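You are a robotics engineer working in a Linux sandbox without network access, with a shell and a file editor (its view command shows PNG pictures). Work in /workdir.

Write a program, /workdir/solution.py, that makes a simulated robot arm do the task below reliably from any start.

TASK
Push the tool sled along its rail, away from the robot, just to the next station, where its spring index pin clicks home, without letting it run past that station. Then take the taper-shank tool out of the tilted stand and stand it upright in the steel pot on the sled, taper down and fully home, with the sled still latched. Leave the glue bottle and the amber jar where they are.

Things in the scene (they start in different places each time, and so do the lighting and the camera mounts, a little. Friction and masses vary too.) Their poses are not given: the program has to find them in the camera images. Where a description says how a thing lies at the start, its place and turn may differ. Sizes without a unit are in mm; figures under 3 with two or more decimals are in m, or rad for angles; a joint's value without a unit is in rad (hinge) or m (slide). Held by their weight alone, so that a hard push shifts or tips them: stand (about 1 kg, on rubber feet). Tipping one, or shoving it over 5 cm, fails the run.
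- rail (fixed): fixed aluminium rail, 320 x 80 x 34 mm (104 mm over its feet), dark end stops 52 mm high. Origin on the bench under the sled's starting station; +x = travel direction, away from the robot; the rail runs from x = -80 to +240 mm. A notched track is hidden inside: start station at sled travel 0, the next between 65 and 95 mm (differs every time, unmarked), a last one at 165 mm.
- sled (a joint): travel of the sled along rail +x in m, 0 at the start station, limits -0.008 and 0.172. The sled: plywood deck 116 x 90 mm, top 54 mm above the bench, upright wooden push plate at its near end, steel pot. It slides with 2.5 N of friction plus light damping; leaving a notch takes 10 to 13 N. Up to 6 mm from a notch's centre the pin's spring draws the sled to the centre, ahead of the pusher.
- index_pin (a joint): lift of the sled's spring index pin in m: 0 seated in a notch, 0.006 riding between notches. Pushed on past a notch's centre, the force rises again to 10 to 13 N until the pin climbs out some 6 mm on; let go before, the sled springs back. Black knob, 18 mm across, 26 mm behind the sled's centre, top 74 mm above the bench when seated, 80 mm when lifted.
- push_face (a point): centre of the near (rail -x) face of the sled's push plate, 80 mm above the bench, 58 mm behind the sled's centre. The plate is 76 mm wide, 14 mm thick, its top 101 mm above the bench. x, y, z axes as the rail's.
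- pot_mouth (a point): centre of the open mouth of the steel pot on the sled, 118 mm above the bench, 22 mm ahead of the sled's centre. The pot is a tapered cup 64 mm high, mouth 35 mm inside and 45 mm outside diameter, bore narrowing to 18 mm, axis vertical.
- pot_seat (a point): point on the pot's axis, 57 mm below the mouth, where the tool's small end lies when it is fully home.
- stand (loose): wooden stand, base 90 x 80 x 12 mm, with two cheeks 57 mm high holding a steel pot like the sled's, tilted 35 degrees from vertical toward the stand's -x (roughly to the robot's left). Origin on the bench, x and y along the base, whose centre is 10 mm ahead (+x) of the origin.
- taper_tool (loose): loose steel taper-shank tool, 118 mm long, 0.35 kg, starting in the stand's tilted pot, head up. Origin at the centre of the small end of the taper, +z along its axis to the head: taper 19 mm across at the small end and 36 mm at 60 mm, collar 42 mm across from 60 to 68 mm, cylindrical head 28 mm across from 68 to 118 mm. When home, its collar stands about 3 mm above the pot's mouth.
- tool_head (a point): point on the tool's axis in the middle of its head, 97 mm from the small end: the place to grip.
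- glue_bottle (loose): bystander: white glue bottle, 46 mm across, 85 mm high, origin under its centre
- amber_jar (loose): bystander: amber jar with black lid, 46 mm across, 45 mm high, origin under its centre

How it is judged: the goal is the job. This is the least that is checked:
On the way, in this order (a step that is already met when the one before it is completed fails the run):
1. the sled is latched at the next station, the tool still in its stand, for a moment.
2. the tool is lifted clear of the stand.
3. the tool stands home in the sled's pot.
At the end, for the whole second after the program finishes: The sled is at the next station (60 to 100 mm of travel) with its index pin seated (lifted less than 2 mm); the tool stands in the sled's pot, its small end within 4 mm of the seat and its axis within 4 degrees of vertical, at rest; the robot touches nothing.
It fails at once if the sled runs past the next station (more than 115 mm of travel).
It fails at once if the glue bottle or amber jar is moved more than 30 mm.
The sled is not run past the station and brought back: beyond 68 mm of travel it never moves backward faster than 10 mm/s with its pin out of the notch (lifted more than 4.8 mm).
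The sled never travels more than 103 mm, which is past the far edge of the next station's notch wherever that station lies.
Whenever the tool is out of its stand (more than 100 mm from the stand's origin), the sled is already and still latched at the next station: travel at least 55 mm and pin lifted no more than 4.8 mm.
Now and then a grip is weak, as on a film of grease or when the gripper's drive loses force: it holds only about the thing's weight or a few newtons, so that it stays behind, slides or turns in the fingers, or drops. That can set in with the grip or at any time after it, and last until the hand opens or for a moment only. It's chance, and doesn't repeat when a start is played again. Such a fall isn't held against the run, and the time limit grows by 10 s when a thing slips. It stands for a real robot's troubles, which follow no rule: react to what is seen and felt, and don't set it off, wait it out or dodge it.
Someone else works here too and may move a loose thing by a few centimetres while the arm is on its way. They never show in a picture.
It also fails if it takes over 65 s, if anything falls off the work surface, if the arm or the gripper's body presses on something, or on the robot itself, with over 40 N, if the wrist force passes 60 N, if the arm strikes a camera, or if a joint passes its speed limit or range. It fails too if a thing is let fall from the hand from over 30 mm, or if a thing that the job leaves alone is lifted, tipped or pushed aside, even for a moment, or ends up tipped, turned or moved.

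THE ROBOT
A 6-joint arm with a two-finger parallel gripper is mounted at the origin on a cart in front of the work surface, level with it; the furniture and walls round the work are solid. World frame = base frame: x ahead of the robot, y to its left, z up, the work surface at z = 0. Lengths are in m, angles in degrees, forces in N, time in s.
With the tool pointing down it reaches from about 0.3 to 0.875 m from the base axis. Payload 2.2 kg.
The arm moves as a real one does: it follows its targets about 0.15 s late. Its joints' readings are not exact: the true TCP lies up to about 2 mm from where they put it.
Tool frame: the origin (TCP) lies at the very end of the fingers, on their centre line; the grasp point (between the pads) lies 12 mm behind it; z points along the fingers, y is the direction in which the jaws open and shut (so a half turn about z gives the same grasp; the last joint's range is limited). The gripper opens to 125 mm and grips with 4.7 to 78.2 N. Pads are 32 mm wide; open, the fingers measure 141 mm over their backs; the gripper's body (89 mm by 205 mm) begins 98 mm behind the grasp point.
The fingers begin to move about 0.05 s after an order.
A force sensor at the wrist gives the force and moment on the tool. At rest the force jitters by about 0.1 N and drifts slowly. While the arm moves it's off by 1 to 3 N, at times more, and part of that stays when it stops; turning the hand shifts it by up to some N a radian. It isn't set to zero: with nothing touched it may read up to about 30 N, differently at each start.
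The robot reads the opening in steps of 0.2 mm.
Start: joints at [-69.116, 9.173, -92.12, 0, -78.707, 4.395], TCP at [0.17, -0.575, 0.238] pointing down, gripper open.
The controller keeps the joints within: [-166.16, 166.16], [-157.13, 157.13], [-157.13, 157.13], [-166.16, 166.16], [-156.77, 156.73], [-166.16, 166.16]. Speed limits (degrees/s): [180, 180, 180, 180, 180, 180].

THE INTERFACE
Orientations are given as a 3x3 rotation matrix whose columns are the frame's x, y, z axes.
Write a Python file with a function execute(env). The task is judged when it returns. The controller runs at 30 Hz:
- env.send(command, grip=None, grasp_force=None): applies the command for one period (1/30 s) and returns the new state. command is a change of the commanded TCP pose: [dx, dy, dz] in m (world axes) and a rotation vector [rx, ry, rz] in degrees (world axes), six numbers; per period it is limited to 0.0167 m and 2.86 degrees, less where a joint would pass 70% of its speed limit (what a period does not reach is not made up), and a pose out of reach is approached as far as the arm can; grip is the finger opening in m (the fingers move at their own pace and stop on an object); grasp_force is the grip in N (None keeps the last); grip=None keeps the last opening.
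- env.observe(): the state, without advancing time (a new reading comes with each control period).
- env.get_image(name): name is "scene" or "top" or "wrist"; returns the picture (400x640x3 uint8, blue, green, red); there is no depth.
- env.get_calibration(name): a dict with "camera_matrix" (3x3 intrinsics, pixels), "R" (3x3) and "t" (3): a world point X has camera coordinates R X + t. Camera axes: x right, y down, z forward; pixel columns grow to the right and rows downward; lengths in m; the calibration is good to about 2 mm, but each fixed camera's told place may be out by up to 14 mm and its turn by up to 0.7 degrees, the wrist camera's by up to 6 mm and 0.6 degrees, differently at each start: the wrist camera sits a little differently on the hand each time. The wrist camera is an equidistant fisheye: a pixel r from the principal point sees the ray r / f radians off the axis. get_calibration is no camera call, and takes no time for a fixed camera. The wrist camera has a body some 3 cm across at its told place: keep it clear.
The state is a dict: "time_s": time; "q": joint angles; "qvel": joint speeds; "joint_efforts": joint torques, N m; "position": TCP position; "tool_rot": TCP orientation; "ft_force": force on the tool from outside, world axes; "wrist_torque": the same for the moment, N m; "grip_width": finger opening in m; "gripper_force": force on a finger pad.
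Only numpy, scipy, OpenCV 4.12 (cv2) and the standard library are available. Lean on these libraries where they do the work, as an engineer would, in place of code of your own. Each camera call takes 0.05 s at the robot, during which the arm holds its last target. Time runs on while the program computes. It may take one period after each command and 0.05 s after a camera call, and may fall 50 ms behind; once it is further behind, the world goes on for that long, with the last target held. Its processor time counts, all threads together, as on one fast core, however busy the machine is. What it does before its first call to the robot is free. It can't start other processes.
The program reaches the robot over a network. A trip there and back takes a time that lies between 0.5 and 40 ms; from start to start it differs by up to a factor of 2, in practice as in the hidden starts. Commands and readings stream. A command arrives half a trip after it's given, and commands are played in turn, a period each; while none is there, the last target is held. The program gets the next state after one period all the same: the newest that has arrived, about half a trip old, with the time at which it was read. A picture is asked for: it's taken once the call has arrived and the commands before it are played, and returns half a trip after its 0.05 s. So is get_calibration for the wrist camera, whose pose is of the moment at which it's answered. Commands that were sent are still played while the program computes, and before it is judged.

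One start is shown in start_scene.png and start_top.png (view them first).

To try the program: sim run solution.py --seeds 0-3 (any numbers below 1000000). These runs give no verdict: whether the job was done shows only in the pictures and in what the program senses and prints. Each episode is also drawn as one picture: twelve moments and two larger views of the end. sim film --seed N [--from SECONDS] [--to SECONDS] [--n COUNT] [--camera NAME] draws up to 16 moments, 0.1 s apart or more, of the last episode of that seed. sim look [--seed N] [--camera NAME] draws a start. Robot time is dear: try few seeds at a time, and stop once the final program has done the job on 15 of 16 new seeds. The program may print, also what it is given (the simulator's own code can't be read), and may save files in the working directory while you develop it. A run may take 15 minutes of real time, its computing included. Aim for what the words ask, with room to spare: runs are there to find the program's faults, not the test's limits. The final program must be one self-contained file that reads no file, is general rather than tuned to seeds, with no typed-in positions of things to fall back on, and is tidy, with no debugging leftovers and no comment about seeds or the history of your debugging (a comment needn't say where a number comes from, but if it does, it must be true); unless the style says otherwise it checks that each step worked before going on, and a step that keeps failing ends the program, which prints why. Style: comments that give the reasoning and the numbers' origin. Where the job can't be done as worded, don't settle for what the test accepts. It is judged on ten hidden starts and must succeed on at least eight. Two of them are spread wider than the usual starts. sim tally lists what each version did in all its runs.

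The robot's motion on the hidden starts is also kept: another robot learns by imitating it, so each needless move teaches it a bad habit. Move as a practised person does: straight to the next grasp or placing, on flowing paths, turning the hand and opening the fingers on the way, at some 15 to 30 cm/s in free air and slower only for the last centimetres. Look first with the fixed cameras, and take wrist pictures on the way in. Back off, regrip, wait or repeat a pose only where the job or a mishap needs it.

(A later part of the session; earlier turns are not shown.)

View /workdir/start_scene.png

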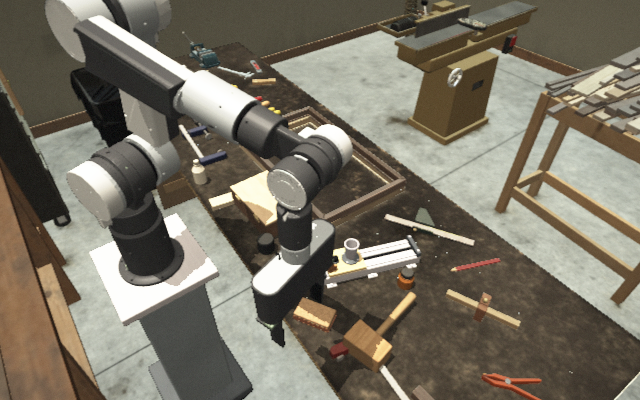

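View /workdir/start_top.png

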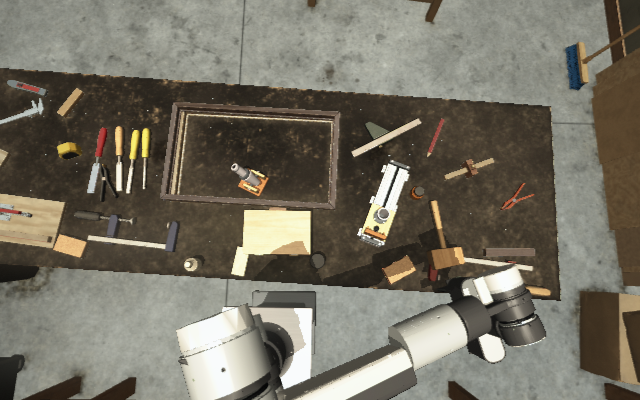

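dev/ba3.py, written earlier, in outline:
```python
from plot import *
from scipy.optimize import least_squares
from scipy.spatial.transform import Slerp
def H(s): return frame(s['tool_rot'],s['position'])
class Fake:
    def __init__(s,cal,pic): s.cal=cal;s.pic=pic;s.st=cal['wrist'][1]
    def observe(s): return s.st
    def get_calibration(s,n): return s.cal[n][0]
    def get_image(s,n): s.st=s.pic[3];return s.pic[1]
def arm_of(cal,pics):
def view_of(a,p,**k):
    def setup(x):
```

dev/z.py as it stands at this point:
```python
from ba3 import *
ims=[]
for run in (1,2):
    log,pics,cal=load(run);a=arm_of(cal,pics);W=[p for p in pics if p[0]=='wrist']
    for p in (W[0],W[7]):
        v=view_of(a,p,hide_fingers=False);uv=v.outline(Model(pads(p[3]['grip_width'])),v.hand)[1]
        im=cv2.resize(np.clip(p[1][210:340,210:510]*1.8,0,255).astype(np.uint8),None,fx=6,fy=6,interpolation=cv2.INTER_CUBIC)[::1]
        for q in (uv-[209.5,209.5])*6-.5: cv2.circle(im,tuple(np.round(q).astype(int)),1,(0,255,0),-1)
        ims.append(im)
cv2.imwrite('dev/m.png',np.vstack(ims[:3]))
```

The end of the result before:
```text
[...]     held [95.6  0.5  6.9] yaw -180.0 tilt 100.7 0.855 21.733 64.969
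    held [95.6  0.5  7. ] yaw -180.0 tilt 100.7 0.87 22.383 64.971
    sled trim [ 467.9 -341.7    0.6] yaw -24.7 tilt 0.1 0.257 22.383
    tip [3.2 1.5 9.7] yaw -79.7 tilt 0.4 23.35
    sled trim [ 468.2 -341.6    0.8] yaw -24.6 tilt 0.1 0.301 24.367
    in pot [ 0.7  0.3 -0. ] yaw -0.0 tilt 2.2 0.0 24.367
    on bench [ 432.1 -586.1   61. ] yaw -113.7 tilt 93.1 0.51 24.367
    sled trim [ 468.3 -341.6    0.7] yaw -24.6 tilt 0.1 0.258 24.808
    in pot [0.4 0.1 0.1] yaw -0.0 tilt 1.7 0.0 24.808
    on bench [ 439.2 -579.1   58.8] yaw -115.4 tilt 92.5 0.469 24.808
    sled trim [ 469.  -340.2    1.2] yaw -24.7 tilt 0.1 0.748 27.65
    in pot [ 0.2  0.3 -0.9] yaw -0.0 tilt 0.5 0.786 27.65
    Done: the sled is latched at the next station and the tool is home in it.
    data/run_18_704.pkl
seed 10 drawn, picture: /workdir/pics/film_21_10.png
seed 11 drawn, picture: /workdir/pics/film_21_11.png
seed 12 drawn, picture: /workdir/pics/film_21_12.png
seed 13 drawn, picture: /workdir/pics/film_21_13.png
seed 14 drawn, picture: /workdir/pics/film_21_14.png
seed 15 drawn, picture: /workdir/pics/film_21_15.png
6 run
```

```bash
cd /workdir; python3 dev/plot.py 17 14 20; cp dev/m.png dev/m2.png; cat > dev/z.py <<'E'
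from ba3 import *
ims=[]
for run,S,t0,t1 in((16,(649.3,188.9,-104.8),7,9),(18,(435.4,246.1,-79.1),7,9),(17,None,13.8,16)):
    log,pics,cal=load(run);a=arm_of(cal,pics)
    for p in [p for p in pics if t0<p[3]['time_s']<t1][-3:]:
        v=view_of(a,p);c=np.array([330,200])
        if S:
            T=pose((S[0]*MM,S[1]*MM,0),S[2]*DEG*Z);T,q=fit([v],LOADED_STAND,T,ON_BENCH);dbg('fit',T,q);uv=v.outline(LOADED_STAND,T)[1];c=np.clip(uv.mean(0).astype(int),100,[540,300])
        im=cv2.resize(p[1][c[1]-100:c[1]+100,c[0]-100:c[0]+100],None,fx=3,fy=3,interpolation=cv2.INTER_CUBIC)
        if S:
            for q in (uv-c+100.5)*3-.5: cv2.circle(im,tuple(np.round(q).astype(int)),1,(0,255,0),-1)
        ims.append(im)
cv2.imwrite('dev/m.png',np.vstack([np.hstack(ims[i:i+3]) for i in range(0,9,3)]))
E
python3 dev/z.py
```

View /workdir/dev/m.png

View /workdir/dev/m2.png

```text
cal 0.9661016949152542 [[-6.53  2.56  2.96]
 [-0.3   0.01  0.04]]
fit [649.  189.5   0.2] yaw -105.2 tilt 0.0 0.713
fit [649.6 191.7   0.8] yaw -104.6 tilt 0.0 0.599
fit [649.3 188.8   0.2] yaw -104.9 tilt 0.2 0.847
cal 0.9186991869918699 [[-1.29 -5.4  -2.53]
 [ 0.05 -0.12 -0.08]]
fit [435.6 246.5   0.2] yaw -80.4 tilt 0.0 0.634
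fit [434.7 247.7   0.2] yaw -79.2 tilt 0.0 0.627
fit [435.4 246.1  -0.7] yaw -79.2 tilt 0.2 0.797
cal 0.9831932773109243 [[-4.21  1.47  0.41]
 [ 0.1   0.09 -0.03]]
```

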